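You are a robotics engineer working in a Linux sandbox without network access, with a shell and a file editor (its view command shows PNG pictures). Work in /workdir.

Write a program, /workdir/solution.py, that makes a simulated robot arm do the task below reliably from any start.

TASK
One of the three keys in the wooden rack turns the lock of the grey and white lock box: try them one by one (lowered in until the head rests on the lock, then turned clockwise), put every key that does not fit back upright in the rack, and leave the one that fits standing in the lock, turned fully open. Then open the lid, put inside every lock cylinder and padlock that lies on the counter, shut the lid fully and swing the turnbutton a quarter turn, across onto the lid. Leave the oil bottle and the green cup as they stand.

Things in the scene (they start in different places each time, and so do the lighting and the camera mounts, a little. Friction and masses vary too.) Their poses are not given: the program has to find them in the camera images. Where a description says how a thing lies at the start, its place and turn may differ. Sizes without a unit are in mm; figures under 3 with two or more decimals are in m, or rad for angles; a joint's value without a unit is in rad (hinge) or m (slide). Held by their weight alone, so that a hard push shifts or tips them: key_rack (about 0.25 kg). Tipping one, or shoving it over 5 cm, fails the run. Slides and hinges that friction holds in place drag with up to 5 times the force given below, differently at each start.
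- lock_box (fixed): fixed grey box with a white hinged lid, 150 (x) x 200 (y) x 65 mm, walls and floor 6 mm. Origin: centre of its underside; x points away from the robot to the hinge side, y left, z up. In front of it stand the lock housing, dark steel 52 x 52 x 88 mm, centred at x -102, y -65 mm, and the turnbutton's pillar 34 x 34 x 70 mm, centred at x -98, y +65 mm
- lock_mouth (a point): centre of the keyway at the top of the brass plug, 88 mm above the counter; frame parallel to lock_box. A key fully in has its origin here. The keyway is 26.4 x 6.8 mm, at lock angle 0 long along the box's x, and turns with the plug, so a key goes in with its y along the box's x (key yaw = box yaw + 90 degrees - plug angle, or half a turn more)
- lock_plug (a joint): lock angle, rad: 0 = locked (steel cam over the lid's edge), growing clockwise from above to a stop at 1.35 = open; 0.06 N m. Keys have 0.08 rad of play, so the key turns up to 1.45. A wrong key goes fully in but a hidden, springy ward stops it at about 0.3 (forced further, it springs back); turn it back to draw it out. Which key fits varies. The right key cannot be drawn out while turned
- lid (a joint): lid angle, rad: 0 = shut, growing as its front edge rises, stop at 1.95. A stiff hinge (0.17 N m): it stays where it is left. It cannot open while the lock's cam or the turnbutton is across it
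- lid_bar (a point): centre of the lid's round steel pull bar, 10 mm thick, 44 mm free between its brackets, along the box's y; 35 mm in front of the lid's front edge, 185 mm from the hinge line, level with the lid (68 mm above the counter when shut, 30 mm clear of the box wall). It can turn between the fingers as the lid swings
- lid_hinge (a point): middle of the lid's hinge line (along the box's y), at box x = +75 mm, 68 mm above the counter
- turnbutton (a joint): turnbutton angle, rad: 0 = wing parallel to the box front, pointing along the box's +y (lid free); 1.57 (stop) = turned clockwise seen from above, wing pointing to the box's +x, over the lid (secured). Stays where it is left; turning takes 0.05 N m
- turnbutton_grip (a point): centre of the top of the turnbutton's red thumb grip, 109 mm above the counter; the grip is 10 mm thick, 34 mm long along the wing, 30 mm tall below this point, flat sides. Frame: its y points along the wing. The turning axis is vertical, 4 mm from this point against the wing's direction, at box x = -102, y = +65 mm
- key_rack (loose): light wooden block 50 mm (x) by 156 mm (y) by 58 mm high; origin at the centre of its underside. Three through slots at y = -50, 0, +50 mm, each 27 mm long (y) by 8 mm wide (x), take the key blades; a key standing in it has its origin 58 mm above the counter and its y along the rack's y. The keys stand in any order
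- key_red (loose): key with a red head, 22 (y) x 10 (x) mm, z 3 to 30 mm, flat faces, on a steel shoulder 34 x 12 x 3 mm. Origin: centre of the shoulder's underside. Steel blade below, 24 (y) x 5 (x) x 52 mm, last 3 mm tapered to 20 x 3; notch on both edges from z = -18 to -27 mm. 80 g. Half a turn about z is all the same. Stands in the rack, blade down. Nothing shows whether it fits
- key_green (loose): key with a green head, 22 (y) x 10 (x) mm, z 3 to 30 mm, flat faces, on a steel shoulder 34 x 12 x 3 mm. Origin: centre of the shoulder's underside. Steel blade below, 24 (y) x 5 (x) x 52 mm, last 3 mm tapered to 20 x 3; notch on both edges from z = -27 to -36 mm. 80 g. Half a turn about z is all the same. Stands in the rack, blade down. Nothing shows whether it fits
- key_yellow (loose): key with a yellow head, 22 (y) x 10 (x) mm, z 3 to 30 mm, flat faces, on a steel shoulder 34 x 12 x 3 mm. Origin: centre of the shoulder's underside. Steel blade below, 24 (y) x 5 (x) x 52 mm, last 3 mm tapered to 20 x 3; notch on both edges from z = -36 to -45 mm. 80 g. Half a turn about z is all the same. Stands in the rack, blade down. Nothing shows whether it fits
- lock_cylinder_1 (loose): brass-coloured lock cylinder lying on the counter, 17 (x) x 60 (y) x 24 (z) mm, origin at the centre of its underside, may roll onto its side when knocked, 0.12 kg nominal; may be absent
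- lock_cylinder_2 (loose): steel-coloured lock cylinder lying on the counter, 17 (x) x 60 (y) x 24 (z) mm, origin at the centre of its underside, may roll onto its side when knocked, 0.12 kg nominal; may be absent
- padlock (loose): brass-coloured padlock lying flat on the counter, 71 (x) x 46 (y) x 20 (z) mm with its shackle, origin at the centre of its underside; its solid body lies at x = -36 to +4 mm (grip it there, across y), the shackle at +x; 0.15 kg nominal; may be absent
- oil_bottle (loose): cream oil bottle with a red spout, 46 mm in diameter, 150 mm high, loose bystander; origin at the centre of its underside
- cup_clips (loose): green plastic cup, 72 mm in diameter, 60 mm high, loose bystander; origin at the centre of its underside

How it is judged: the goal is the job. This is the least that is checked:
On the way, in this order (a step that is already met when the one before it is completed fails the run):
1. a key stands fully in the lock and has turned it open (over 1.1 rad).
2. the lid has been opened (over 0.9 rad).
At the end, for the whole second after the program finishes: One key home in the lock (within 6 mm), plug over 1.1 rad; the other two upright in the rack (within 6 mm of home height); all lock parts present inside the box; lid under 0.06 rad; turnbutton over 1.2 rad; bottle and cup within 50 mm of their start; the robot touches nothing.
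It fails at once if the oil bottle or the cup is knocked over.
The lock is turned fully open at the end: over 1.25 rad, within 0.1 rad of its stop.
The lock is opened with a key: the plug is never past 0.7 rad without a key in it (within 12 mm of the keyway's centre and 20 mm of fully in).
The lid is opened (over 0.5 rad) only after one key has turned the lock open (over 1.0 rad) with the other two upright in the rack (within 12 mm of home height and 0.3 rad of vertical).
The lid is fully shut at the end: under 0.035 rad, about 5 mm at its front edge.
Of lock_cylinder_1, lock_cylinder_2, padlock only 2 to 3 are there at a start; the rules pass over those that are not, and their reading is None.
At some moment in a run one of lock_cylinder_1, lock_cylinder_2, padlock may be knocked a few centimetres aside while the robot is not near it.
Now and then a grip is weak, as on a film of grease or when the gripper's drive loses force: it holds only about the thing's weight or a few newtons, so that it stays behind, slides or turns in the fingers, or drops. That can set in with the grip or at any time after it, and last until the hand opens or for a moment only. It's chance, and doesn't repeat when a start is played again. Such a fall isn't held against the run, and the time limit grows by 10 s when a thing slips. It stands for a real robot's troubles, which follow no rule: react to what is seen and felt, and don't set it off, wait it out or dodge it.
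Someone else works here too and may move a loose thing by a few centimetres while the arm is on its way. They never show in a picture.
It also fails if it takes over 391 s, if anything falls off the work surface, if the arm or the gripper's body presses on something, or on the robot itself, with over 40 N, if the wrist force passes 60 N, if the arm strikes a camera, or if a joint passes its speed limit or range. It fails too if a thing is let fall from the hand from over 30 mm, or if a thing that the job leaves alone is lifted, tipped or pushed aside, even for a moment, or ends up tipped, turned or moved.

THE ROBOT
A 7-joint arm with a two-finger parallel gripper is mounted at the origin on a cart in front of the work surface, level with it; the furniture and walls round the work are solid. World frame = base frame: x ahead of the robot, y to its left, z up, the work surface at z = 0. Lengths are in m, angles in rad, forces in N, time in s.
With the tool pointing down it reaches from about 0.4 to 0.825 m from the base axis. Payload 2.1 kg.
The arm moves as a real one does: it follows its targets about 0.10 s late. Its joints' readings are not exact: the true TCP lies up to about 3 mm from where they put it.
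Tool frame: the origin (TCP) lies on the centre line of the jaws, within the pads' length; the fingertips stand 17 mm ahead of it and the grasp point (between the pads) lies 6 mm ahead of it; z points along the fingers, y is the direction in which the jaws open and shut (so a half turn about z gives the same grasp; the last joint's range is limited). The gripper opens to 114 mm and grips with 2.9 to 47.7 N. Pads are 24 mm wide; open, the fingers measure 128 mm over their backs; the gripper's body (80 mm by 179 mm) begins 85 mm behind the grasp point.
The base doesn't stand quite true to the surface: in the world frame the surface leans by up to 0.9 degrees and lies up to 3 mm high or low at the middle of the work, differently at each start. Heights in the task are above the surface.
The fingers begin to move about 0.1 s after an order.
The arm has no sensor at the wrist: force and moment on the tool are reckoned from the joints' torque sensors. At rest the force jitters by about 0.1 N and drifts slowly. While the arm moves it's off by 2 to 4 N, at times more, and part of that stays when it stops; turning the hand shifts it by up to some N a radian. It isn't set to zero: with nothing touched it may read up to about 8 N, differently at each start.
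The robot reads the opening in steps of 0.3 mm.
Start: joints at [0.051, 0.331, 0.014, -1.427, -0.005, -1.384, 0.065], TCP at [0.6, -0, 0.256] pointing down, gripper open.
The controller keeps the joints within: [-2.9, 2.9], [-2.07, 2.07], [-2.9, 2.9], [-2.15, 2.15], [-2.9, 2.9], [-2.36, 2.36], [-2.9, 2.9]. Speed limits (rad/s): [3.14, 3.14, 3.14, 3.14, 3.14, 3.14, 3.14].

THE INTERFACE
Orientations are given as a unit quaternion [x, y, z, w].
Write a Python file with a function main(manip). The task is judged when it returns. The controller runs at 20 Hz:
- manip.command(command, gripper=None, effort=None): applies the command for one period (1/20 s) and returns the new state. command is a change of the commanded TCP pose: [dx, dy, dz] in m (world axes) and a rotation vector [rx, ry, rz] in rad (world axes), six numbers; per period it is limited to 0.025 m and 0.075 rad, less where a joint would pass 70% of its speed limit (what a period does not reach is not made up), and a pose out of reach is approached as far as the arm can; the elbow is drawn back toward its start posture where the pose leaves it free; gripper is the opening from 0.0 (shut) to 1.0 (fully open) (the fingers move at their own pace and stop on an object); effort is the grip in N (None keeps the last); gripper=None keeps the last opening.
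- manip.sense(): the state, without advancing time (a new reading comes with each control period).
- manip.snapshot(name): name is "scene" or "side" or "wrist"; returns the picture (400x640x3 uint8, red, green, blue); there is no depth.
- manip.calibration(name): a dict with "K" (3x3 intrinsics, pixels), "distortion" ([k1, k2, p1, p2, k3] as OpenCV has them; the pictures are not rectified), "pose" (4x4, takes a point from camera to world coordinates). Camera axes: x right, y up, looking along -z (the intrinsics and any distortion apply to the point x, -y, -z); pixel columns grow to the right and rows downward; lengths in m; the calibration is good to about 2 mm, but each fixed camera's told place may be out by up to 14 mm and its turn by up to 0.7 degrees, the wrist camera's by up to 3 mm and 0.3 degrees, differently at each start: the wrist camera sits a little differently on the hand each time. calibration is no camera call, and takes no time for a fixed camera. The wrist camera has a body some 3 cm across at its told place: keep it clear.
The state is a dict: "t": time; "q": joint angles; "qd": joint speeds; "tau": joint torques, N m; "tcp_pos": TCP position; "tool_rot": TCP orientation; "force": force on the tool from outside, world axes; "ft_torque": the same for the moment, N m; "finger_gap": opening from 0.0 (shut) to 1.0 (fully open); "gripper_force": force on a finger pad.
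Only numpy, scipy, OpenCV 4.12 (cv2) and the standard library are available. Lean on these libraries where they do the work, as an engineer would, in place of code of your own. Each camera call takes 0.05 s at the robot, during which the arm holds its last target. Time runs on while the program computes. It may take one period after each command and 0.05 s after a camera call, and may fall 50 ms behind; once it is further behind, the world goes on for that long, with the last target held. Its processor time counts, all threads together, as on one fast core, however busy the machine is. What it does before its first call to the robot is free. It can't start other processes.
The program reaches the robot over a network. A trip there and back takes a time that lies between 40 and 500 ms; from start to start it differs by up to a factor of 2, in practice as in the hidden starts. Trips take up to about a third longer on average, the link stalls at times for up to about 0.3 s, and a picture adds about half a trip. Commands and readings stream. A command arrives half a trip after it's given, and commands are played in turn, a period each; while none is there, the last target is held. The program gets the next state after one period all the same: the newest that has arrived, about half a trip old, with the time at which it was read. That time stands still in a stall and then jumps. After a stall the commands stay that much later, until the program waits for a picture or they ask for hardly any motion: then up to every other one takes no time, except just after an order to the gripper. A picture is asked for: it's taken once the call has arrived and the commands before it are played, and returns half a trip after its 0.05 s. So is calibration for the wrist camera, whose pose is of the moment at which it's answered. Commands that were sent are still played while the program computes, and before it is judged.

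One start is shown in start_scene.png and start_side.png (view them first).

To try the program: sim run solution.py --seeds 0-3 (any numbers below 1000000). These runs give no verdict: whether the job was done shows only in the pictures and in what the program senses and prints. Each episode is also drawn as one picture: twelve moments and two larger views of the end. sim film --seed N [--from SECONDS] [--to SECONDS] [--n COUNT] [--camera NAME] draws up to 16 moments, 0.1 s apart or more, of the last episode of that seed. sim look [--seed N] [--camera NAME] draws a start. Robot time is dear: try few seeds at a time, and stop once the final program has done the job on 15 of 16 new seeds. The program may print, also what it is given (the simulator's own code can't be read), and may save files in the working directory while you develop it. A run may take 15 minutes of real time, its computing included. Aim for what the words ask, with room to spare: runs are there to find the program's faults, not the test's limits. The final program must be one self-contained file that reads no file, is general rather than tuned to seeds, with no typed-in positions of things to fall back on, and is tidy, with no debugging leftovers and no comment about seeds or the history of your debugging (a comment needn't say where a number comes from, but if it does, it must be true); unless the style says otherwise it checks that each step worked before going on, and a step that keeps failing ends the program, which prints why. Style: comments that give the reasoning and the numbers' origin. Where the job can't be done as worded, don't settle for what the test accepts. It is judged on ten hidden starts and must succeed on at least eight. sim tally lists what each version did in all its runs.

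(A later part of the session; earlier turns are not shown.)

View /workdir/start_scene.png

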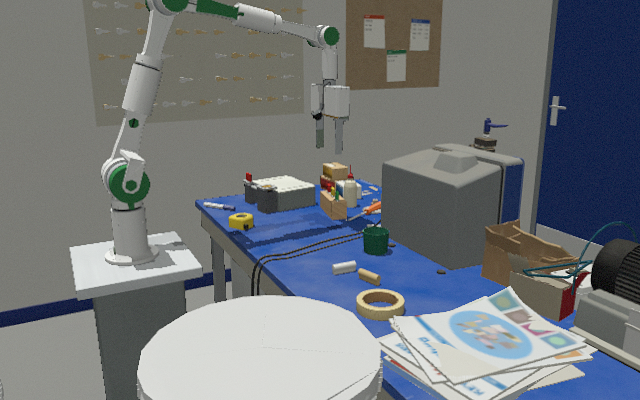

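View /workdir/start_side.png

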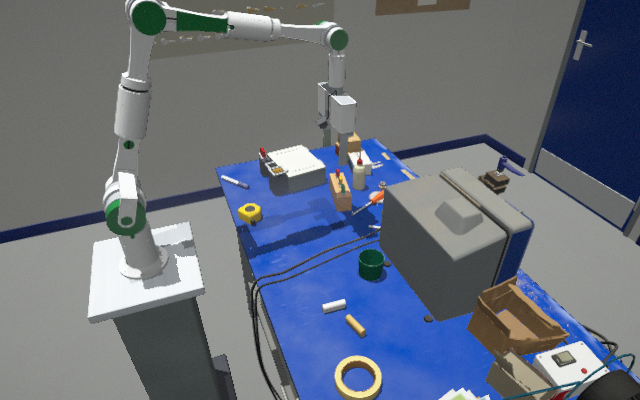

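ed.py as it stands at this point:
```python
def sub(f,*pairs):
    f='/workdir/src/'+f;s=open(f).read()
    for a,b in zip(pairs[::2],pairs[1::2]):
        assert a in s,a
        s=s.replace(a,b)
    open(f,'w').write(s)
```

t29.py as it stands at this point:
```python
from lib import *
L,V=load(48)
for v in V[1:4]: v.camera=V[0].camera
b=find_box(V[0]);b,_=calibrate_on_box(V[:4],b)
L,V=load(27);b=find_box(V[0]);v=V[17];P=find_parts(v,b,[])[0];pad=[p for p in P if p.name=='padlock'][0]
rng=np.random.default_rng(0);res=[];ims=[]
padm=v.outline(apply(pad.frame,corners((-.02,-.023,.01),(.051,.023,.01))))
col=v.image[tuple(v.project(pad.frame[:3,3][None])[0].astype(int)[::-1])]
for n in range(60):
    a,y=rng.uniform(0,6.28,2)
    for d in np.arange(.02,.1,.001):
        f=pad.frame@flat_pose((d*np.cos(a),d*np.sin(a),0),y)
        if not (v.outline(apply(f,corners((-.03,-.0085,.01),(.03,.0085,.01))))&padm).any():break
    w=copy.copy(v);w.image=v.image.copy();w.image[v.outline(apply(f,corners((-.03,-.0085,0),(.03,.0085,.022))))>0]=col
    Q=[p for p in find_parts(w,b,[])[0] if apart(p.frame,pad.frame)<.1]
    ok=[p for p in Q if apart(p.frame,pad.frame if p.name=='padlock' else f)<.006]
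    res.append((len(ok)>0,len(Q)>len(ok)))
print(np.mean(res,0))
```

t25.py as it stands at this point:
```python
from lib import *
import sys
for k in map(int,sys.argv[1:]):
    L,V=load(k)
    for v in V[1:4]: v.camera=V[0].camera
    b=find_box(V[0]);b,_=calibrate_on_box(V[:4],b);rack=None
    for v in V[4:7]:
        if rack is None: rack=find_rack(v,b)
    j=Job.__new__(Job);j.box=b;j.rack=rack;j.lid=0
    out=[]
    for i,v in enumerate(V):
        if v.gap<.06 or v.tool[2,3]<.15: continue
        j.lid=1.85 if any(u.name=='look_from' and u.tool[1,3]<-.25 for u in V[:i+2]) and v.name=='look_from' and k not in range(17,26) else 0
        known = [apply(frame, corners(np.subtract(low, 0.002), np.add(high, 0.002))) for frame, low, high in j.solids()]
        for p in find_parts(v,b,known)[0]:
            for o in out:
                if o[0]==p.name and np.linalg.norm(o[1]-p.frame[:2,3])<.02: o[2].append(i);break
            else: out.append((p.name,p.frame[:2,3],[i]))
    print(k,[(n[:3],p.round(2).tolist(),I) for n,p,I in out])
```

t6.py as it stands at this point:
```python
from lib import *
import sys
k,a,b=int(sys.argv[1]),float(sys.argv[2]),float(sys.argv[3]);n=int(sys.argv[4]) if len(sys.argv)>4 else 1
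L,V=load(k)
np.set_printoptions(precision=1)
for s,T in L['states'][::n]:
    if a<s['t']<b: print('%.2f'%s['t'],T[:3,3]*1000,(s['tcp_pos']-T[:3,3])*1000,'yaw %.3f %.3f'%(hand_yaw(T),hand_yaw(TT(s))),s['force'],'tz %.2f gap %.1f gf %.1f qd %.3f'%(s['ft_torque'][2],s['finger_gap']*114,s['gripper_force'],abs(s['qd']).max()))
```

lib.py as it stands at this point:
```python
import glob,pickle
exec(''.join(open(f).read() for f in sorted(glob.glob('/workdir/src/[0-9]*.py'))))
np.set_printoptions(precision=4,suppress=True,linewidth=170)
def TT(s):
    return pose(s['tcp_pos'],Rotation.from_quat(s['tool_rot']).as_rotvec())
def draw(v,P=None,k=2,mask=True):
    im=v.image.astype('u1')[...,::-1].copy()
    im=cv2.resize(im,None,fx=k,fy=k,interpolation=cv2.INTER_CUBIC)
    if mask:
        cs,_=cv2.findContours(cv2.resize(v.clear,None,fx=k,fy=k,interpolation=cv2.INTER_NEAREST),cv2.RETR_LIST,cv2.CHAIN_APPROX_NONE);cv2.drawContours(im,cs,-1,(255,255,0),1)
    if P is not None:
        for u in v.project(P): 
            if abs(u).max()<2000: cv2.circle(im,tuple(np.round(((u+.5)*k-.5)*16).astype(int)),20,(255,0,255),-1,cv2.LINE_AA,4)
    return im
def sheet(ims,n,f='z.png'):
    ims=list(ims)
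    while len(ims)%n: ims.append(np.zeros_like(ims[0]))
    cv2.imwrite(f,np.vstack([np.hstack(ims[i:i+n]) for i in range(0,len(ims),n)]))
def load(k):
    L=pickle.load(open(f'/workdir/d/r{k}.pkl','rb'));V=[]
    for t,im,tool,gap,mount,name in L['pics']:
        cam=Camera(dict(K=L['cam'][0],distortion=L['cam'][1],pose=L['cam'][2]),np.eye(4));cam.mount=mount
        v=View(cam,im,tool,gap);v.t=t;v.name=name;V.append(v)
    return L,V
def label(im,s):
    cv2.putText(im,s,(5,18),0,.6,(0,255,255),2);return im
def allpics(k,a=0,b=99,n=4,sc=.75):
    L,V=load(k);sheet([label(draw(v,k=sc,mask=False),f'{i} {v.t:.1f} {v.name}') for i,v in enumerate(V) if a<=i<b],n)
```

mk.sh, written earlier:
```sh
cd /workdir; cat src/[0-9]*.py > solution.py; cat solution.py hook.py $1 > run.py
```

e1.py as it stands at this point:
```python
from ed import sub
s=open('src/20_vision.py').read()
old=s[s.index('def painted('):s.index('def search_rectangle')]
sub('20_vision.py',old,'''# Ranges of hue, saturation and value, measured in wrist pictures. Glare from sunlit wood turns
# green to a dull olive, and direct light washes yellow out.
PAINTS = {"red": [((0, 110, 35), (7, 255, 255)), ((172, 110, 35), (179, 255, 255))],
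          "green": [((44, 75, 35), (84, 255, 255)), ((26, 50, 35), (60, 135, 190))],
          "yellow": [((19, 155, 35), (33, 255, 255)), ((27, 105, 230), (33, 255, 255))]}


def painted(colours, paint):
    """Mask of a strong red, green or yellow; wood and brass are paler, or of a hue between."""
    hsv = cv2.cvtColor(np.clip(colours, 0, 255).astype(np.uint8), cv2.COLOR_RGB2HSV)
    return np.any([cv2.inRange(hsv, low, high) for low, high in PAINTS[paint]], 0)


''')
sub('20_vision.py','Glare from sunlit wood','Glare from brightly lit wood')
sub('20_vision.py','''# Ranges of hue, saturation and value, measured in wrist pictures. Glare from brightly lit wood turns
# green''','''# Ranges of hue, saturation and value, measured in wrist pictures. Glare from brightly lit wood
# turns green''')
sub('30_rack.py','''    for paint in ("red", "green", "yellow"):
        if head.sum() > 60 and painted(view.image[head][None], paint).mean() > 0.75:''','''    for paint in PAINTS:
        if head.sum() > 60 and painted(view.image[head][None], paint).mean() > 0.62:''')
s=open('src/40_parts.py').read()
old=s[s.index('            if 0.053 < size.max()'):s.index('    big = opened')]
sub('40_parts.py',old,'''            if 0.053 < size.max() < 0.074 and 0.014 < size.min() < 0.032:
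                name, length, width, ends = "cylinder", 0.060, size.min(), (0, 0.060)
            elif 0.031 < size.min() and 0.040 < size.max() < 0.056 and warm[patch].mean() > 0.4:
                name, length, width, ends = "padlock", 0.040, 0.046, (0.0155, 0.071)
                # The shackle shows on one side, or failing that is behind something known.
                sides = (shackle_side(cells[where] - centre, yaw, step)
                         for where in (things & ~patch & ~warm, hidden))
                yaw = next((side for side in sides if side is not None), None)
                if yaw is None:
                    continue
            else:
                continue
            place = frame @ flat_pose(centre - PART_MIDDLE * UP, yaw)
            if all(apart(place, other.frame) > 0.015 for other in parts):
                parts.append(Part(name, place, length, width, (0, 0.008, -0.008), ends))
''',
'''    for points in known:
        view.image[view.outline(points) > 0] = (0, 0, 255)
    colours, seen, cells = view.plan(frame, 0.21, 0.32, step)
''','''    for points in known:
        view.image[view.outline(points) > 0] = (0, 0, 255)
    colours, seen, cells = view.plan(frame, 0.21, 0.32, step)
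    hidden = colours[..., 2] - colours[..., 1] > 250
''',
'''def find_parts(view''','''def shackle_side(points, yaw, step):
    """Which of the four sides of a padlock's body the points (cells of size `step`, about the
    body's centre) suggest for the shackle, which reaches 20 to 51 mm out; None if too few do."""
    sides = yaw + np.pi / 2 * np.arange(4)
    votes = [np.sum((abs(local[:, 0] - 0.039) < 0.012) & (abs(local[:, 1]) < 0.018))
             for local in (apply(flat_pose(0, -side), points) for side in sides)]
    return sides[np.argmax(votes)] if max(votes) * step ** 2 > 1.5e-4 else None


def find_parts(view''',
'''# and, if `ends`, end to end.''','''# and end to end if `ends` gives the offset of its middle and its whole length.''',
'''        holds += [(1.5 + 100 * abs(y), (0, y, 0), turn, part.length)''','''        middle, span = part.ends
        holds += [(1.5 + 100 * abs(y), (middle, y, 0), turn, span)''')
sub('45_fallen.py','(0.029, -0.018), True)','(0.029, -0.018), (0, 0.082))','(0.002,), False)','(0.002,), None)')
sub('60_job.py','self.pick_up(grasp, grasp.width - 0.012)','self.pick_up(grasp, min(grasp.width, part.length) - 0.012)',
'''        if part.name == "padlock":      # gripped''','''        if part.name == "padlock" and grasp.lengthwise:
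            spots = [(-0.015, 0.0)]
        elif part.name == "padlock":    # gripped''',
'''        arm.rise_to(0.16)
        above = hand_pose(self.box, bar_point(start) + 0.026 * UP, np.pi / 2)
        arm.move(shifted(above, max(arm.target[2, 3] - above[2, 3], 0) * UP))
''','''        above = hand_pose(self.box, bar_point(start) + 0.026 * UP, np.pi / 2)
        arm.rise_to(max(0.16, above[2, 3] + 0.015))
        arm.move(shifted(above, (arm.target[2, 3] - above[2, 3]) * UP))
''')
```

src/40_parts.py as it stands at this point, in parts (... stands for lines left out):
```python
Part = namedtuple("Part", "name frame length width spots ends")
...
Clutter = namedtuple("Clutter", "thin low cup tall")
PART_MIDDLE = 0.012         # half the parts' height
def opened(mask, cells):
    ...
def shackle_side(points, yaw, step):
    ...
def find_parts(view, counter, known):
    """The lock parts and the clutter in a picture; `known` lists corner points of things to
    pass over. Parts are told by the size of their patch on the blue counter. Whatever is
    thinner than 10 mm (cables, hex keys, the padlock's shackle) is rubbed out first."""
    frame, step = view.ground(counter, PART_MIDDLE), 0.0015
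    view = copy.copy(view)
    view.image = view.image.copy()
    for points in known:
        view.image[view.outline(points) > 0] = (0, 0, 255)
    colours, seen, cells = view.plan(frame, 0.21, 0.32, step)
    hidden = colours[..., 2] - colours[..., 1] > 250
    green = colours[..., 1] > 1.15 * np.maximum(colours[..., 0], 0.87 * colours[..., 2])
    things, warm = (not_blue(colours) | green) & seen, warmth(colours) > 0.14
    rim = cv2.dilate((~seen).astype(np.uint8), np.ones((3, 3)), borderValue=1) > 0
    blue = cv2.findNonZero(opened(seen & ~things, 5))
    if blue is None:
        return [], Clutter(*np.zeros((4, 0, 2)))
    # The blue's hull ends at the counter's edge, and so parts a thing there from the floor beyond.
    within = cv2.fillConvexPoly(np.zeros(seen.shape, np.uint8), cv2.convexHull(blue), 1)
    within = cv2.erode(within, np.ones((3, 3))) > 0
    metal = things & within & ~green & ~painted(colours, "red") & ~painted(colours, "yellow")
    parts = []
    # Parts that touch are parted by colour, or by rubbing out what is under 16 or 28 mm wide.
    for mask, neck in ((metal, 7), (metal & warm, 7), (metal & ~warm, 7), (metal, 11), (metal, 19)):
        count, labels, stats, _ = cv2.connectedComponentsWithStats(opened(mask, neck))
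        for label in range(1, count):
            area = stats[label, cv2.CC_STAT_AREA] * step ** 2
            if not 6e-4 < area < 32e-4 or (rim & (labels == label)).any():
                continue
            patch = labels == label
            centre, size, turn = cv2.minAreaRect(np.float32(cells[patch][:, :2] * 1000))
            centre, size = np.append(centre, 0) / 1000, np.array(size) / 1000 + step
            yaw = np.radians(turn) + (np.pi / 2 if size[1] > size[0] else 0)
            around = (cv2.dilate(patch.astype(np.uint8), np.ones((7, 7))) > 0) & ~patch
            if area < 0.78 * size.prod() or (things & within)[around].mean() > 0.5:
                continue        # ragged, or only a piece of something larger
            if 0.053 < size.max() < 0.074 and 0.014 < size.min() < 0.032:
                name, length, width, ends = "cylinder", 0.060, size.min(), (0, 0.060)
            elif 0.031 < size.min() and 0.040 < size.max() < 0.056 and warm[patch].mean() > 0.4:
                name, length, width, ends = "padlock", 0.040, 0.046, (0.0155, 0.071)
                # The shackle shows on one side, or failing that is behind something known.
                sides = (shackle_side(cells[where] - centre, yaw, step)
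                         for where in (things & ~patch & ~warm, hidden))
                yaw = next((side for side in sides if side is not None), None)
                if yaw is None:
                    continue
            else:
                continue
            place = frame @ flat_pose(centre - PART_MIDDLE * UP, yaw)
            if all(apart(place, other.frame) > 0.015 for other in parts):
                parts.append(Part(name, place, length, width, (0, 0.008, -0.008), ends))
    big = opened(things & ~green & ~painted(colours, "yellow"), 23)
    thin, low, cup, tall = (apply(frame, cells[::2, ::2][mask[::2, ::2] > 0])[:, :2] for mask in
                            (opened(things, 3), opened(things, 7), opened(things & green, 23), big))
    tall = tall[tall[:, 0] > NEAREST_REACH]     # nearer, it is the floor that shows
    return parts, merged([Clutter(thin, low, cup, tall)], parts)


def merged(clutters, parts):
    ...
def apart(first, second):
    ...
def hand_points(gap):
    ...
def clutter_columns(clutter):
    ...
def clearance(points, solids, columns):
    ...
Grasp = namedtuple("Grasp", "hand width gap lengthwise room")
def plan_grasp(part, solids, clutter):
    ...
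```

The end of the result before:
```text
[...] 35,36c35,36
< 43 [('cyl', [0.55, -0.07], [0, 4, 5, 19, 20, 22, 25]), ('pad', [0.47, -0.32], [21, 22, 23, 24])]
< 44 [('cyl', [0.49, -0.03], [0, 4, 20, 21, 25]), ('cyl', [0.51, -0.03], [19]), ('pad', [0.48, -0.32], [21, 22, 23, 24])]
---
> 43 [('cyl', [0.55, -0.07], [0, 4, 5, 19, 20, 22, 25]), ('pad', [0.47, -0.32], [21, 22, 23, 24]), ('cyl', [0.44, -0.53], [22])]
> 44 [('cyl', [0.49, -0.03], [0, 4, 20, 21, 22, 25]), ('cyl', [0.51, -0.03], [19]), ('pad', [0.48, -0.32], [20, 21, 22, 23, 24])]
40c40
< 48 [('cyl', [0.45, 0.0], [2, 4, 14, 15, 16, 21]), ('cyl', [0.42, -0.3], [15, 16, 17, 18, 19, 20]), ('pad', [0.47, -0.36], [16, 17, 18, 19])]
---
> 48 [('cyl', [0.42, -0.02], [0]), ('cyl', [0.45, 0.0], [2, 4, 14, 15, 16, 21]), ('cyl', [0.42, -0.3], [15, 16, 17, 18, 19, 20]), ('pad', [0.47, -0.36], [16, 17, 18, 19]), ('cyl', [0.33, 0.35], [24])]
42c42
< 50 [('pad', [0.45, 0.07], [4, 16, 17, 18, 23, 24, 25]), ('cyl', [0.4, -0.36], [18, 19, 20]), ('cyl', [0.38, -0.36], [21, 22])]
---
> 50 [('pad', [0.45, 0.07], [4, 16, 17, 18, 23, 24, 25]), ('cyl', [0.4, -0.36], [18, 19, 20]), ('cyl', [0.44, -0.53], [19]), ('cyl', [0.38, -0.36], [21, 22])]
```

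```bash
cd /workdir && python3 - <<'EOF'
from ed import sub
sub('40_parts.py','''    # Parts that touch are parted by colour, or by rubbing out what is under 16 or 28 mm wide.
    for mask, neck in ((metal, 7), (metal & warm, 7), (metal & ~warm, 7), (metal, 11), (metal, 19)):
''','''    # Parts that touch are told apart by colour, or by rubbing out all that is under 28 mm wide,
    # which leaves only the padlock; once that is stowed, its neighbour shows on its own.
    for mask, neck in ((metal, 7), (metal & warm, 7), (metal & ~warm, 7), (metal, 19)):
''')
EOF
python3 t29.py; python3 t25.py $(seq 9 50) > b.txt; diff a.txt b.txt
cat > exp5.py <<'EOF'
_pg=plan_grasp
def plan_grasp(part,*a):
    g=_pg(part._replace(spots=()) if part.name=='padlock' and part.frame[1,3]<-.2 else part,*a);print('grasp',part.name,g.lengthwise,g.room);return g
EOF
sh mk.sh exp5.py; sim run run.py --seeds 102,103,106,107
```

```text
[0.9 0. ]
13c13
< 21 [('cyl', [0.49, -0.03], [0, 4, 9, 12, 13, 14, 15, 16, 17, 18, 19, 20, 21, 22]), ('cyl', [0.51, -0.26], [14, 15, 16, 20, 21, 22]), ('pad', [0.46, -0.35], [16, 22])]
---
> 21 [('cyl', [0.49, -0.03], [0, 4, 9, 12, 13, 14, 15, 16, 17, 18, 19, 20, 21, 22]), ('cyl', [0.51, -0.26], [14, 15, 16, 20, 21, 22]), ('pad', [0.46, -0.35], [16, 22]), ('cyl', [0.44, -0.53], [16])]
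16c16
< 24 [('cyl', [0.47, 0.0], [0, 4, 6, 8, 9, 10, 11, 12, 14, 16, 17, 18, 21]), ('pad', [0.51, -0.49], [13]), ('pad', [0.48, -0.47], [14, 19])]
---
> 24 [('cyl', [0.47, 0.0], [0, 4, 6, 8, 9, 10, 11, 12, 14, 16, 17, 18, 21]), ('pad', [0.51, -0.49], [13]), ('pad', [0.48, -0.47], [14, 15, 19]), ('cyl', [0.44, -0.53], [19])]
23,24c23,24
< 31 [('cyl', [0.47, 0.0], [0, 4, 9, 12]), ('pad', [0.48, -0.47], [10, 11]), ('cyl', [0.34, -0.41], [11]), ('pad', [0.43, 0.07], [12, 13, 15])]
< 32 [('cyl', [0.52, -0.02], [0, 2, 4]), ('cyl', [0.48, 0.03], [8, 9, 12]), ('cyl', [0.49, -0.37], [10, 11]), ('cyl', [0.54, 0.03], [12, 13, 15])]
---
> 31 [('cyl', [0.47, 0.0], [0, 4, 9, 12]), ('pad', [0.48, -0.47], [10, 11]), ('cyl', [0.34, -0.41], [11]), ('pad', [0.43, 0.07], [12, 13, 15]), ('cyl', [0.44, -0.53], [14, 17])]
> 32 [('cyl', [0.52, -0.02], [0, 2, 4]), ('cyl', [0.48, 0.03], [8, 9, 12]), ('cyl', [0.49, -0.37], [10, 11]), ('cyl', [0.54, 0.03], [12, 13, 15]), ('cyl', [0.44, -0.53], [14])]
35,36c35,36
< 43 [('cyl', [0.55, -0.07], [0, 4, 5, 19, 20, 22, 25]), ('pad', [0.47, -0.32], [21, 22, 23, 24])]
< 44 [('cyl', [0.49, -0.03], [0, 4, 20, 21, 25]), ('cyl', [0.51, -0.03], [19]), ('pad', [0.48, -0.32], [21, 22, 23, 24])]
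---
> 43 [('cyl', [0.55, -0.07], [0, 4, 5, 19, 20, 22, 25]), ('pad', [0.47, -0.32], [21, 22, 23, 24]), ('cyl', [0.44, -0.53], [22])]
> 44 [('cyl', [0.49, -0.03], [0, 4, 20, 21, 25]), ('cyl', [0.51, -0.03], [19]), ('pad', [0.48, -0.32], [20, 21, 22, 23, 24])]
42c42
< 50 [('pad', [0.45, 0.07], [4, 16, 17, 18, 23, 24, 25]), ('cyl', [0.4, -0.36], [18, 19, 20]), ('cyl', [0.38, -0.36], [21, 22])]
---
> 50 [('pad', [0.45, 0.07], [4, 16, 17, 18, 23, 24, 25]), ('cyl', [0.4, -0.36], [18, 19, 20]), ('cyl', [0.44, -0.53], [19]), ('cyl', [0.38, -0.36], [21, 22])]
seed 102: ran (251.23 s, 1.19 s of it while the program computed)
  peaks (forces smoothed over 0.04 s; joint_speed as a share of its limit): {'wrist_N': 19.74, 'joint_speed': 0.84}; upsets: ['padlock knocked at 11.6 s', 'lock_cylinder_2 was moved 26 mm at 137.7 s']
  printed:
    [ 13.1 s] box at [ 0.56   0.291 -0.002], yaw -0.08
    [ 17.1 s] rack at [ 0.499  0.02  -0.004], yaw -0.22
            feel lower_key 34.0 dist 67.0 59.5
            feel lower_key 50.7 dist 67.0 59.6
    [ 53.5 s] the red key doesn't fit and is back in the rack
            feel lower_key 69.5 dist 67.0 59.5
    [ 73.0 s] the green key has slipped
    [ 78.3 s] it stands in the lock
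    [ 90.7 s] the green key has slipped
    [ 93.8 s] it stands in the lock
    [104.5 s] the green key fits: lock open at 1.35 rad
    [121.4 s] lid open
    [137.0 s] on the counter: cylinder, padlock
    grasp cylinder False 0.225657542223833
    [140.7 s] picking the cylinder at [ 0.376 -0.356]
            feel pick_up 147.9 dist 40.0 28.8
            feel place_part 158.8 dist 43.0 30.0
    grasp padlock False 0.0069679765925937595
    [164.7 s] picking the padlock at [0.455 0.068]
            feel pick_up 169.6 dist 40.0 30.4
            feel place_part 177.3 dist 43.0 33.3
    [193.6 s] on the counter: cylinder
    [212.1 s] on the counter: nothing
            feel shut_lid 230.8 dist 18.0 None
    [236.1 s] lid shut (-0.007 rad)
    [238.4 s] turnbutton at 0.24 rad
    [249.7 s] turnbutton at 1.62 rad
    [249.7 s] done
    log 54
seed 103: ran (164.61 s, 0.36 s of it while the program computed)
  peaks (forces smoothed over 0.04 s; joint_speed as a share of its limit): {'wrist_N': 20.82, 'joint_speed': 0.46}; upsets: ['lock_cylinder_2 knocked at 25.0 s', 'lock_cylinder_1 was moved 18 mm at 69.5 s']
  printed:
    [ 12.6 s] box at [ 0.558  0.239 -0.003], yaw 0.15
    [ 15.7 s] rack at [ 0.679  0.065 -0.003], yaw -0.27
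            feel lower_key 30.2 dist 67.0 59.4
    [ 37.7 s] the red key fits: lock open at 1.36 rad
    [ 54.4 s] lid open
    [ 68.8 s] on the counter: padlock, cylinder, cylinder
    grasp padlock True 0.27976463873504004
    [ 70.7 s] picking the padlock at [ 0.488 -0.336]
            feel pick_up 75.2 dist 40.0 32.7
            feel place_part 85.9 dist 43.0 35.3
    grasp cylinder False 0.3639737114523373
    [ 93.3 s] picking the cylinder at [ 0.375 -0.41 ]
            feel pick_up 98.3 dist 40.0 31.4
            feel place_part 109.2 dist 43.0 33.2
    grasp cylinder False 0.0374001068959136
    [114.2 s] picking the cylinder at [0.51  0.032]
            feel pick_up 120.3 dist 40.0 31.3
            feel place_part 128.1 dist 43.0 29.3
            feel shut_lid 145.2 dist 18.0 13.6
    [150.3 s] lid shut (-0.005 rad)
    [152.4 s] turnbutton at 0.09 rad
    [163.2 s] turnbutton at 1.56 rad
    [163.2 s] done
    log 52
seed 106: ran (203.08 s, 1.92 s of it while the program computed)
  peaks (forces smoothed over 0.04 s; joint_speed as a share of its limit): {'wrist_N': 21.39, 'joint_speed': 0.71}; upsets: ['lock_cylinder_1 knocked at 48.2 s']
  printed:
    [ 12.8 s] box at [0.54  0.335 0.003], yaw -0.01
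    [ 16.7 s] rack at [0.602 0.076 0.001], yaw -0.27
            feel lower_key 32.4 dist 67.0 59.0
            feel lower_key 48.6 dist 67.0 60.0
    [ 51.0 s] the green key doesn't fit and is back in the rack
    [ 52.6 s] the yellow key has slipped
    [ 67.8 s] it lies at [0.597 0.061 0.071]
    grasp key False 0.007799500714308898
            feel pick_up 92.3 dist 40.0 None
            feel lay_key_out 101.7 dist 75.0 22.3
    [111.3 s] it lies at [0.424 0.06  0.006]
    grasp key False 0.07140875090151413
            feel pick_up 136.1 dist 40.0 33.3
            feel lay_key_out 144.6 dist 35.0 27.7
    [153.8 s] it lies at [ 0.418 -0.042  0.005]
            feel rescue_key 176.3 dist 25.0 16.3
            feel lower_key 184.6 dist 67.0 9.0
    [184.6 s] the key stopped short
            feel lower_key 189.0 dist 67.0 8.7
    [189.0 s] the key stopped short
            feel lower_key 192.4 dist 67.0 10.9
    [192.4 s] the key stopped short
            feel lower_key 196.4 dist 67.0 7.8
    [196.4 s] the key stopped short
            feel lower_key 200.2 dist 67.0 8.9
    [200.2 s] the key stopped short
    [201.6 s] giving up: the yellow key, picked up again, doesn't go into the lock
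    log 53
seed 107: ran (163.95 s, 0.53 s of it while the program computed)
  peaks (forces smoothed over 0.04 s; joint_speed as a share of its limit): {'wrist_N': 22.02, 'joint_speed': 0.53}; upsets: ['lock_cylinder_2 knocked at 54.8 s']
  printed:
    [ 12.3 s] box at [ 0.551  0.317 -0.004], yaw -0.13
    [ 16.2 s] rack at [ 0.549 -0.027 -0.003], yaw 0.03
            feel lower_key 30.8 dist 67.0 58.1
    [ 38.8 s] the red key fits: lock open at 1.35 rad
    [ 54.5 s] lid open
    [ 67.8 s] on the counter: cylinder, padlock, cylinder
    grasp cylinder False 0.1558101804867501
    [ 69.8 s] picking the cylinder at [ 0.489 -0.354]
            feel pick_up 74.0 dist 40.0 28.6
            feel place_part 84.9 dist 43.0 34.7
    grasp padlock True 0.16077186936053867
    [ 92.3 s] picking the padlock at [ 0.38 -0.38]
            feel pick_up 96.7 dist 40.0 27.5
            feel place_part 107.7 dist 43.0 30.8
    grasp cylinder False 0.027999999999999997
    [112.8 s] picking the cylinder at [0.464 0.157]
            feel pick_up 118.8 dist 40.0 31.2
            feel place_part 127.5 dist 43.0 33.1
            feel shut_lid 144.1 dist 18.0 4.1
    [149.2 s] lid shut (-0.009 rad)
    [151.3 s] turnbutton at 0.09 rad
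    [162.5 s] turnbutton at 1.62 rad
    [162.5 s] done
    log 51
seed 102 drawn, picture: /workdir/pics/film_67_102.png
seed 103 drawn, picture: /workdir/pics/film_67_103.png
seed 106 drawn, picture: /workdir/pics/film_67_106.png
seed 107 drawn, picture: /workdir/pics/film_67_107.png
4 run
```

```bash
cd /workdir && python3 t6.py 54 69.3 74.5 3; echo; python3 t6.py 54 81 91.5 4;echo;  python3 t6.py 54 96 102 4; python3 -c "
from lib import *
allpics(54,10,18,n=4,sc=.7)"
```

View /workdir/z.png

```text
69.32 [452.3 233.1 106.8] [ 0.  -0.   3.2] yaw -0.070 -0.070 [ 2.3 -1.1  7. ] tz -0.04 gap 9.8 gf 47.0 qd 0.004
69.44 [452.3 233.1 105.7] [ 0.  -0.   4.2] yaw -0.070 -0.070 [ 1.6 -1.1 10.2] tz -0.05 gap 9.8 gf 47.0 qd 0.003
69.61 [452.3 233.1 110.6] [ 0.   0.  -0.7] yaw -0.071 -0.070 [-0.1 -1.6 14.2] tz -0.04 gap 9.8 gf 47.0 qd 0.002
69.74 [452.3 233.1 110.6] [ 0.1  0.  -0.7] yaw -0.088 -0.070 [ 0.5 -0.7 13.7] tz -0.04 gap 9.8 gf 47.0 qd 0.004
69.90 [452.3 233.2 110.6] [ 0.1 -0.1 -0.6] yaw -0.147 -0.070 [ 2.4 -0.5  8.7] tz -0.04 gap 9.8 gf 47.0 qd 0.009
70.05 [452.3 233.4 110.6] [ 0.  -0.2 -0.6] yaw -0.245 -0.089 [ 0.6 -1.   7. ] tz -0.02 gap 9.8 gf 47.0 qd 0.291
70.22 [452.4 233.5 110.6] [-0.2 -0.4 -0.6] yaw -0.362 -0.164 [ 2.1 -0.9  4.9] tz 0.06 gap 9.8 gf 47.0 qd 0.618
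70.37 [452.5 233.7 110.6] [-0.2 -0.4 -0.6] yaw -0.469 -0.268 [ 2.4 -0.8  4.8] tz 0.06 gap 9.8 gf 47.0 qd 0.733
70.51 [452.5 233.8 110.6] [-0.3 -0.4 -0.6] yaw -0.543 -0.370 [ 1.2 -2.4  4.8] tz 0.31 gap 9.8 gf 47.0 qd 0.620
70.66 [452.6 233.9 110.6] [-0.2 -0.3 -0.6] yaw -0.573 -0.453 [0.3 0.  6.8] tz 0.89 gap 10.1 gf 47.3 qd 0.488
70.81 [452.6 233.9 110.6] [-0.2 -0.2 -0.6] yaw -0.575 -0.509 [ 1.7 -0.5  3.6] tz 1.13 gap 10.1 gf 47.8 qd 0.358
70.95 [452.6 233.9 110.6] [-0.2 -0.2 -0.6] yaw -0.575 -0.545 [ 2.3 -1.4  3.4] tz 1.26 gap 10.3 gf 48.3 qd 0.146
71.11 [452.6 233.9 110.6] [-0.2 -0.2 -0.6] yaw -0.575 -0.562 [ 3.9 -1.2  0.3] tz 1.26 gap 10.3 gf 48.4 qd 0.048
71.26 [452.6 233.9 110.6] [-0.2 -0.2 -0.6] yaw -0.575 -0.568 [ 2.7 -2.1  1.3] tz 1.25 gap 10.3 gf 48.5 qd 0.028
71.41 [452.6 233.9 110.6] [-0.1 -0.2 -0.6] yaw -0.575 -0.572 [ 2.1 -1.7  2.8] tz 1.29 gap 10.3 gf 48.6 qd 0.022
71.53 [452.6 233.9 110.6] [-0.1 -0.2 -0.6] yaw -0.575 -0.573 [ 1.3 -2.   4.5] tz 1.29 gap 10.3 gf 48.6 qd 0.021
71.71 [452.6 233.9 110.6] [-0.1 -0.2 -0.6] yaw -0.578 -0.573 [ 1.3 -1.8  2.8] tz 1.29 gap 10.3 gf 48.6 qd 0.017
71.84 [452.6 233.9 110.6] [-0.1 -0.2 -0.5] yaw -0.593 -0.573 [ 1.2 -2.3 -0.1] tz 1.28 gap 10.3 gf 48.6 qd 0.015
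72.00 [452.6 233.9 110.6] [-0.2 -0.2 -0.5] yaw -0.627 -0.577 [ 2.2 -3.1 -0.9] tz 1.30 gap 10.6 gf 48.5 qd 0.596
72.14 [452.7 234.  110.6] [-0.2 -0.3 -0.2] yaw -0.685 -0.598 [ 0.6 -3.7 -1.8] tz 1.04 gap 11.2 gf 48.3 qd 0.144
72.30 [452.8 234.1 110.6] [-0.3 -0.2 -0.1] yaw -0.765 -0.633 [ 3.2 -2.  -1.2] tz 1.34 gap 11.5 gf 49.7 qd 0.295
72.44 [452.9 234.2 110.6] [-0.3 -0.4  0.1] yaw -0.864 -0.695 [ 2.5 -1.9 -2.5] tz 1.14 gap 12.6 gf 47.0 qd 0.381
72.61 [453.  234.3 110.6] [-0.2 -0.7  1. ] yaw -0.936 -0.788 [ 4.1 -1.1  0.3] tz 1.10 gap 13.5 gf 47.2 qd 0.284
72.74 [452.8 234.2 110.7] [ 0.1 -0.7  1.8] yaw -0.870 -0.873 [ 1.2 -2.5  1.5] tz 1.36 gap 14.1 gf 47.7 qd 0.760
72.89 [452.6 233.9 110.9] [ 0.5 -0.4  2.2] yaw -0.760 -0.931 [ 3.5 -1.6  6.5] tz 0.88 gap 13.5 gf 46.7 qd 0.039
73.06 [452.6 233.8 111. ] [0.7 0.7 2.7] yaw -0.725 -0.869 [ 2.  -3.5  6.3] tz 0.19 gap 9.8 gf 47.1 qd 0.303
73.21 [452.6 233.8 111. ] [0.7 0.5 3. ] yaw -0.725 -0.783 [ 2.9 -5.   9.4] tz 0.14 gap 9.8 gf 47.0 qd 0.356
73.36 [452.6 233.8 111. ] [0.3 0.3 2.8] yaw -0.725 -0.760 [ 1.4 -2.1  6.6] tz 0.07 gap 10.9 gf 5.2 qd 0.047
73.52 [452.6 233.8 111. ] [0.2 0.1 0.9] yaw -0.725 -0.752 [ 2.6 -1.1  0.9] tz 0.01 gap 28.7 gf 0.0 qd 0.079
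73.67 [452.6 233.8 111. ] [-0.2  0.5  0.5] yaw -0.725 -0.739 [ 4.2 -0.6 -0.3] tz 0.03 gap 33.9 gf 0.0 qd 0.039
73.82 [452.6 233.8 111. ] [-0.2  0.4  0.2] yaw -0.725 -0.732 [ 3.5 -1.4 -0.7] tz 0.01 gap 33.9 gf 0.0 qd 0.021
73.97 [452.6 233.8 111. ] [-0.1  0.2  0.1] yaw -0.725 -0.729 [ 3.7 -2.  -0.5] tz -0.01 gap 33.9 gf 0.0 qd 0.013
74.11 [452.6 233.8 117.1] [-0.1  0.1 -6.2] yaw -0.725 -0.727 [ 3.3 -1.4  0.1] tz 0.00 gap 33.9 gf 0.0 qd 0.010
74.27 [452.6 233.8 140.5] [  0.    0.1 -29.7] yaw -0.725 -0.726 [ 3.4 -0.8 -0.4] tz 0.02 gap 33.9 gf 0.0 qd 0.011
74.40 [452.6 233.8 163.9] [ -3.5  -2.  -45.8] yaw -0.725 -0.725 [ 2.2 -1.2 -3.5] tz 0.00 gap 33.9 gf 0.0 qd 0.400

81.11 [453.2 233.3 109.4] [0.1 0.1 0.2] yaw -0.424 -0.424 [ 2.6 -1.5  1. ] tz -0.03 gap 33.9 gf 0.0 qd 0.004
81.30 [453.2 233.3 109.4] [0.  0.1 0.2] yaw -0.424 -0.424 [ 2.7 -1.7  1. ] tz -0.03 gap 33.9 gf 0.0 qd 0.003
81.49 [453.2 233.3 109.4] [-0.   0.   0.1] yaw -0.424 -0.424 [ 2.8 -1.5  1. ] tz -0.03 gap 29.3 gf 0.0 qd 0.003
81.70 [453.2 233.3 109.4] [-0.1 -0.3  0.1] yaw -0.424 -0.420 [ 4.  -2.3  0. ] tz 0.17 gap 10.9 gf 46.0 qd 0.018
81.88 [453.2 233.3 109.4] [-0.1 -0.3  0.1] yaw -0.424 -0.422 [ 3.7 -2.  -0.7] tz 0.18 gap 10.9 gf 46.0 qd 0.005
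82.10 [453.2 233.4 109.4] [-0.1 -0.4  0. ] yaw -0.500 -0.423 [ 4.2 -1.9  0.2] tz 0.19 gap 10.9 gf 46.0 qd 0.004
82.30 [453.2 233.4 109.4] [-0.2 -0.7 -0.1] yaw -0.575 -0.458 [ 3.4 -1.4  2.9] tz 0.40 gap 10.9 gf 46.2 qd 0.448
82.48 [453.2 233.4 109.4] [-0.2 -0.7 -0.1] yaw -0.575 -0.540 [ 2.2 -0.9  2.6] tz 0.79 gap 11.5 gf 47.3 qd 0.281
82.69 [453.2 233.4 109.4] [-0.1 -0.6 -0.1] yaw -0.575 -0.565 [ 3.6 -2.1  3.3] tz 0.88 gap 11.5 gf 47.8 qd 0.031
82.90 [453.2 233.4 109.4] [-0.1 -0.5 -0.1] yaw -0.575 -0.570 [ 4.5 -2.8  3.2] tz 0.91 gap 11.5 gf 47.9 qd 0.017
83.10 [453.2 233.4 109.4] [-0.1 -0.6 -0.1] yaw -0.575 -0.575 [ 3.9 -2.3  2.1] tz 0.89 gap 11.5 gf 47.8 qd 0.008
83.31 [453.2 233.4 109.4] [-0.1 -0.6 -0.1] yaw -0.576 -0.576 [ 4.  -2.3  2.3] tz 0.89 gap 11.5 gf 47.8 qd 0.008
83.50 [453.2 233.5 109.4] [-0.1 -0.6 -0.1] yaw -0.586 -0.576 [ 4.2 -2.6  2. ] tz 0.89 gap 11.5 gf 47.8 qd 0.006
83.69 [453.3 233.5 109.4] [-0.2 -0.6 -0.1] yaw -0.627 -0.580 [ 3.5 -3.3  1.8] tz 0.90 gap 11.8 gf 48.0 qd 0.058
83.89 [453.3 233.5 109.4] [-0.2 -0.7 -0.1] yaw -0.709 -0.606 [ 4.3 -2.3 -0.6] tz 1.10 gap 11.8 gf 52.0 qd 0.208
84.11 [453.4 233.6 109.4] [-0.4 -0.8 -0.2] yaw -0.829 -0.682 [ 4.4 -2.9 -1.1] tz 1.10 gap 11.8 gf 52.1 qd 0.431
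84.31 [453.5 233.7 109.4] [-0.5 -0.1  0.2] yaw -0.976 -0.806 [ 6.3 -4.8 -3.7] tz 0.25 gap 11.2 gf 49.0 qd 1.296
84.49 [453.6 233.8 109.4] [-0.3  0.4  0.8] yaw -1.135 -0.932 [ 3.2 -2.7  3. ] tz 0.62 gap 11.2 gf 47.1 qd 0.494
84.71 [453.7 233.8 109.4] [-0.6  0.9  1.6] yaw -1.287 -1.103 [ 0.7 -1.5  3.6] tz 0.58 gap 11.2 gf 46.8 qd 0.807
84.91 [453.8 233.8 109.4] [-0.5  1.   1.9] yaw -1.415 -1.265 [-0.4 -4.1  6.2] tz 0.23 gap 10.9 gf 46.4 qd 0.705
85.07 [453.9 233.9 109.4] [-0.4  0.8  1.9] yaw -1.507 -1.376 [-0.  -2.6  2.6] tz 0.25 gap 10.9 gf 46.5 qd 0.607
85.29 [454.  233.9 109.4] [-0.4  0.7  1.9] yaw -1.558 -1.500 [ 1.3 -3.1  3.9] tz 0.33 gap 10.9 gf 46.4 qd 0.399
85.51 [454.  233.9 109.4] [-0.8  0.7  1.9] yaw -1.575 -1.563 [ 1.1 -3.8  3.4] tz 0.48 gap 10.9 gf 46.6 qd 0.222
85.70 [454.  233.9 109.4] [-0.8  0.1  1.9] yaw -1.575 -1.580 [-0.3 -3.9  4.8] tz 0.60 gap 10.9 gf 47.5 qd 0.098
85.89 [454.  233.9 109.4] [-0.7  0.   1.8] yaw -1.575 -1.583 [-0.9 -4.8  9.7] tz 0.64 gap 10.9 gf 47.7 qd 0.106
86.09 [454.  233.9 109.4] [-0.7  0.1  1.8] yaw -1.575 -1.584 [-1.9 -5.3 10.5] tz 0.63 gap 10.9 gf 47.8 qd 0.036
86.28 [454.  233.9 109.4] [-0.6  0.1  1.8] yaw -1.535 -1.584 [-2.5 -5.5  9.7] tz 0.64 gap 10.9 gf 47.6 qd 0.130
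86.50 [453.9 233.9 109.4] [-0.4  0.1  1.8] yaw -1.495 -1.568 [-1.2 -6.9 11.1] tz 0.47 gap 10.9 gf 46.7 qd 0.192
86.67 [453.9 233.9 109.4] [-0.3 -0.1  1.8] yaw -1.495 -1.524 [-2.3 -5.  10.8] tz 0.32 gap 10.9 gf 47.4 qd 0.232
86.89 [453.9 233.9 109.4] [-0.2  1.7  0.4] yaw -1.495 -1.519 [ 3.1 -3.4  0.6] tz 0.10 gap 21.2 gf 0.6 qd 0.052
87.10 [453.9 233.9 109.4] [-0.   2.5 -0.4] yaw -1.495 -1.503 [ 2.1 -2.   0.6] tz 0.03 gap 33.9 gf 0.0 qd 0.093
87.30 [453.9 233.9 109.4] [-0.6  1.2 -0.4] yaw -1.495 -1.497 [ 2.5 -1.  -1.7] tz 0.13 gap 34.2 gf 2.4 qd 0.023
87.48 [453.9 233.9 122.5] [ -0.6   1.  -13.5] yaw -1.495 -1.497 [ 2.5  1.1 -2.3] tz 0.10 gap 34.2 gf 2.1 qd 0.018
87.69 [453.9 233.9 153.8] [ -0.1  -1.2 -40.4] yaw -1.495 -1.498 [ 3.5 -1.  -3.1] tz 0.08 gap 50.8 gf 0.0 qd 0.267
87.90 [453.9 233.8 160.4] [ -0.5  -1.2 -16.2] yaw -1.493 -1.497 [ 4.  -1.9 -2.1] tz 0.07 gap 69.5 gf 0.0 qd 0.280
88.11 [454.1 232.5 160.4] [ 0.2  1.4 -0.2] yaw -1.428 -1.496 [ 2.9 -1.2 -1.7] tz 0.06 gap 70.1 gf 0.0 qd 0.041
88.31 [454.1 232.5 160.4] [0.5 0.7 0.2] yaw -1.425 -1.449 [ 2.7 -2.  -1.8] tz 0.05 gap 70.1 gf 0.0 qd 0.325
88.50 [454.1 232.5 160.4] [0.8 0.5 0.6] yaw -1.425 -1.425 [ 2.  -2.8 -1.2] tz 0.02 gap 70.1 gf 0.0 qd 0.013
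89.07 [454.3 232.6 160.5] [0.2 0.2 0.3] yaw -1.424 -1.425 [ 2.1 -1.5 -0.7] tz 0.03 gap 70.1 gf 0.0 qd 0.004
89.24 [454.3 232.6 160.5] [0.1 0.1 0.1] yaw -1.349 -1.425 [ 2.6 -1.2 -0.5] tz 0.05 gap 70.1 gf 0.0 qd 0.008
89.46 [454.2 232.5 160.5] [0.  0.1 0.1] yaw -1.132 -1.377 [ 4.  -1.6 -0.3] tz 0.05 gap 70.1 gf 0.0 qd 0.609
89.65 [454.2 232.5 160.4] [0.  0.1 0.1] yaw -0.895 -1.196 [ 1.7 -1.4 -0.6] tz 0.02 gap 70.1 gf 0.0 qd 1.156
89.84 [454.1 232.5 160.4] [-0.1 -0.   0.1] yaw -0.782 -0.959 [ 3.  -1.3 -1.2] tz 0.02 gap 70.1 gf 0.0 qd 1.196
90.07 [454.1 232.5 160.4] [-0.2 -0.1  0.1] yaw -0.775 -0.798 [ 2.6 -1.2  1.6] tz 0.01 gap 70.1 gf 0.0 qd 0.318
90.25 [454.1 232.5 160.4] [-0.2 -0.1  0.1] yaw -0.775 -0.776 [ 1.7 -0.2 -0. ] tz 0.02 gap 70.1 gf 0.0 qd 0.018
90.81 [454.  232.4 160.4] [-0.4 -0.2  0.1] yaw -0.776 -0.776 [ 1.5 -1.8  0.2] tz -0.02 gap 70.1 gf 0.0 qd 0.003
91.03 [454.  232.4 160.4] [-0.5 -0.2  0.1] yaw -0.776 -0.775 [ 1.5 -1.8  0.2] tz -0.02 gap 68.9 gf 0.0 qd 0.012
91.22 [454.  232.4 160.4] [-0.6 -0.3 -0.1] yaw -0.776 -0.776 [ 1.2 -2.2  0.4] tz -0.03 gap 46.5 gf 0.0 qd 0.013
91.43 [454.  232.4 160.4] [-0.4 -0.2 -0.3] yaw -0.776 -0.776 [ 1.7 -3.1 -1. ] tz -0.05 gap 34.2 gf 0.0 qd 0.013

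96.04 [453.2 233.4 111.7] [0.1 0.1 5. ] yaw -0.566 -0.566 [ 2.9 -1.7  0. ] tz -0.03 gap 33.9 gf 0.0 qd 0.039
96.25 [453.2 233.4 109.4] [0.1 0.1 3.5] yaw -0.566 -0.566 [ 2.5 -0.2  1.8] tz 0.01 gap 33.9 gf 0.0 qd 0.040
96.44 [453.2 233.4 109.4] [0.  0.1 0.3] yaw -0.566 -0.566 [ 2.6 -1.2  0.8] tz -0.01 gap 33.9 gf 0.0 qd 0.017
96.65 [453.2 233.4 109.4] [0.1 0.1 0. ] yaw -0.566 -0.566 [ 2.7 -1.5  0.9] tz -0.01 gap 33.9 gf 0.0 qd 0.006
96.85 [453.2 233.4 109.4] [-0.  0. -0.] yaw -0.566 -0.566 [ 2.6 -1.3  1. ] tz -0.02 gap 33.9 gf 0.0 qd 0.004
97.03 [453.2 233.4 109.4] [-0.1 -0.  -0.1] yaw -0.566 -0.566 [ 2.7 -1.   1. ] tz -0.01 gap 19.2 gf 0.0 qd 0.004
97.23 [453.2 233.4 109.4] [-0.1 -0.2  0. ] yaw -0.566 -0.563 [ 3.1 -2.5  2.2] tz 0.12 gap 11.2 gf 46.1 qd 0.009
97.44 [453.2 233.4 109.4] [-0.1 -0.2  0. ] yaw -0.567 -0.565 [ 3.2 -2.7  2.6] tz 0.12 gap 11.2 gf 46.1 qd 0.019
97.64 [453.2 233.4 109.4] [-0.1 -0.2 -0. ] yaw -0.575 -0.566 [ 3.5 -2.8  3.9] tz 0.12 gap 11.2 gf 46.1 qd 0.032
97.85 [453.2 233.4 109.4] [-0.1 -0.2 -0. ] yaw -0.575 -0.570 [ 3.6 -3.   5. ] tz 0.12 gap 11.2 gf 46.2 qd 0.012
98.06 [453.2 233.4 109.4] [-0.1 -0.2 -0. ] yaw -0.575 -0.575 [ 3.4 -2.1  4.1] tz 0.15 gap 11.2 gf 46.1 qd 0.024
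98.25 [453.2 233.4 109.4] [-0.1 -0.1 -0. ] yaw -0.576 -0.575 [ 3.5 -2.5  3.6] tz 0.14 gap 11.2 gf 46.2 qd 0.019
98.44 [453.2 233.5 109.4] [-0.1 -0.1 -0. ] yaw -0.586 -0.575 [ 3.6 -2.5  3.9] tz 0.14 gap 11.2 gf 46.1 qd 0.025
98.62 [453.3 233.5 109.4] [-0.1 -0.1 -0. ] yaw -0.627 -0.579 [ 3.4 -1.9  3.4] tz 0.15 gap 11.2 gf 46.2 qd 0.032
98.85 [453.3 233.5 109.4] [-0.1  0.  -0. ] yaw -0.709 -0.611 [ 3.  -1.2  2.7] tz 0.21 gap 11.2 gf 46.3 qd 0.176
99.05 [453.4 233.6 109.4] [-0.8 -0.  -0. ] yaw -0.829 -0.676 [ 2.4 -0.   3.6] tz 0.40 gap 11.2 gf 46.4 qd 0.355
99.05 [453.5 233.7 109.4] [-0.9 -0.1 -0. ] yaw -0.976 -0.676 [ 2.4 -0.   3.6] tz 0.40 gap 11.2 gf 46.4 qd 0.355
99.46 [453.6 233.8 109.4] [-0.5  0.1 -0.1] yaw -1.135 -0.836 [ 1.5 -0.6  4.1] tz 0.39 gap 11.2 gf 46.1 qd 0.366
99.65 [453.7 233.8 109.4] [-0.4 -0.5  0. ] yaw -1.287 -0.967 [1.6 0.1 2.1] tz 0.10 gap 11.2 gf 47.0 qd 1.019
99.85 [453.8 233.8 109.4] [-0.8 -0.   0.1] yaw -1.415 -1.121 [ 3.6 -2.2  1.7] tz 0.13 gap 11.2 gf 47.0 qd 0.783
100.02 [453.9 233.9 109.4] [-0.8  0.1  0.1] yaw -1.507 -1.250 [ 2.5 -3.3  2.6] tz 0.11 gap 11.2 gf 47.1 qd 0.677
100.24 [454.  233.9 109.4] [-0.7  0.2  0.1] yaw -1.558 -1.400 [ 2.8 -1.4  3.7] tz 0.15 gap 11.2 gf 47.1 qd 0.506
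100.43 [454.  233.9 109.4] [-0.6  0.1  0.1] yaw -1.575 -1.495 [ 3.  -0.7  3. ] tz 0.13 gap 11.2 gf 47.0 qd 0.435
100.65 [454.  233.9 109.4] [-0.6  0.3  0.1] yaw -1.575 -1.550 [ 2.2 -0.2  2.9] tz 0.51 gap 11.2 gf 47.3 qd 0.178
100.83 [454.  233.9 109.4] [-0.6  0.3  0.1] yaw -1.575 -1.567 [ 2.2 -1.3  4.1] tz 0.68 gap 11.2 gf 47.6 qd 0.087
101.05 [454.  233.9 109.4] [-0.4  0.4  0.1] yaw -1.575 -1.570 [ 0.3 -2.3  7.6] tz 0.70 gap 11.2 gf 47.6 qd 0.047
101.26 [454.  233.9 109.4] [-0.4  0.4  0.1] yaw -1.535 -1.570 [-0.6 -3.3  6.8] tz 0.69 gap 11.2 gf 47.6 qd 0.098
101.45 [453.9 233.9 109.4] [-0.3  0.4  0.1] yaw -1.495 -1.570 [-0.2 -3.1  6.6] tz 0.69 gap 11.2 gf 47.7 qd 0.032
101.62 [453.9 233.9 109.4] [-0.3  0.4  0.1] yaw -1.495 -1.553 [-0.2 -4.9  6.4] tz 0.50 gap 11.2 gf 47.4 qd 0.266
101.84 [453.9 233.9 109.4] [-0.3  0.3  0.1] yaw -1.495 -1.511 [ 1.5 -3.3  7.4] tz 0.17 gap 11.2 gf 47.0 qd 0.089
```

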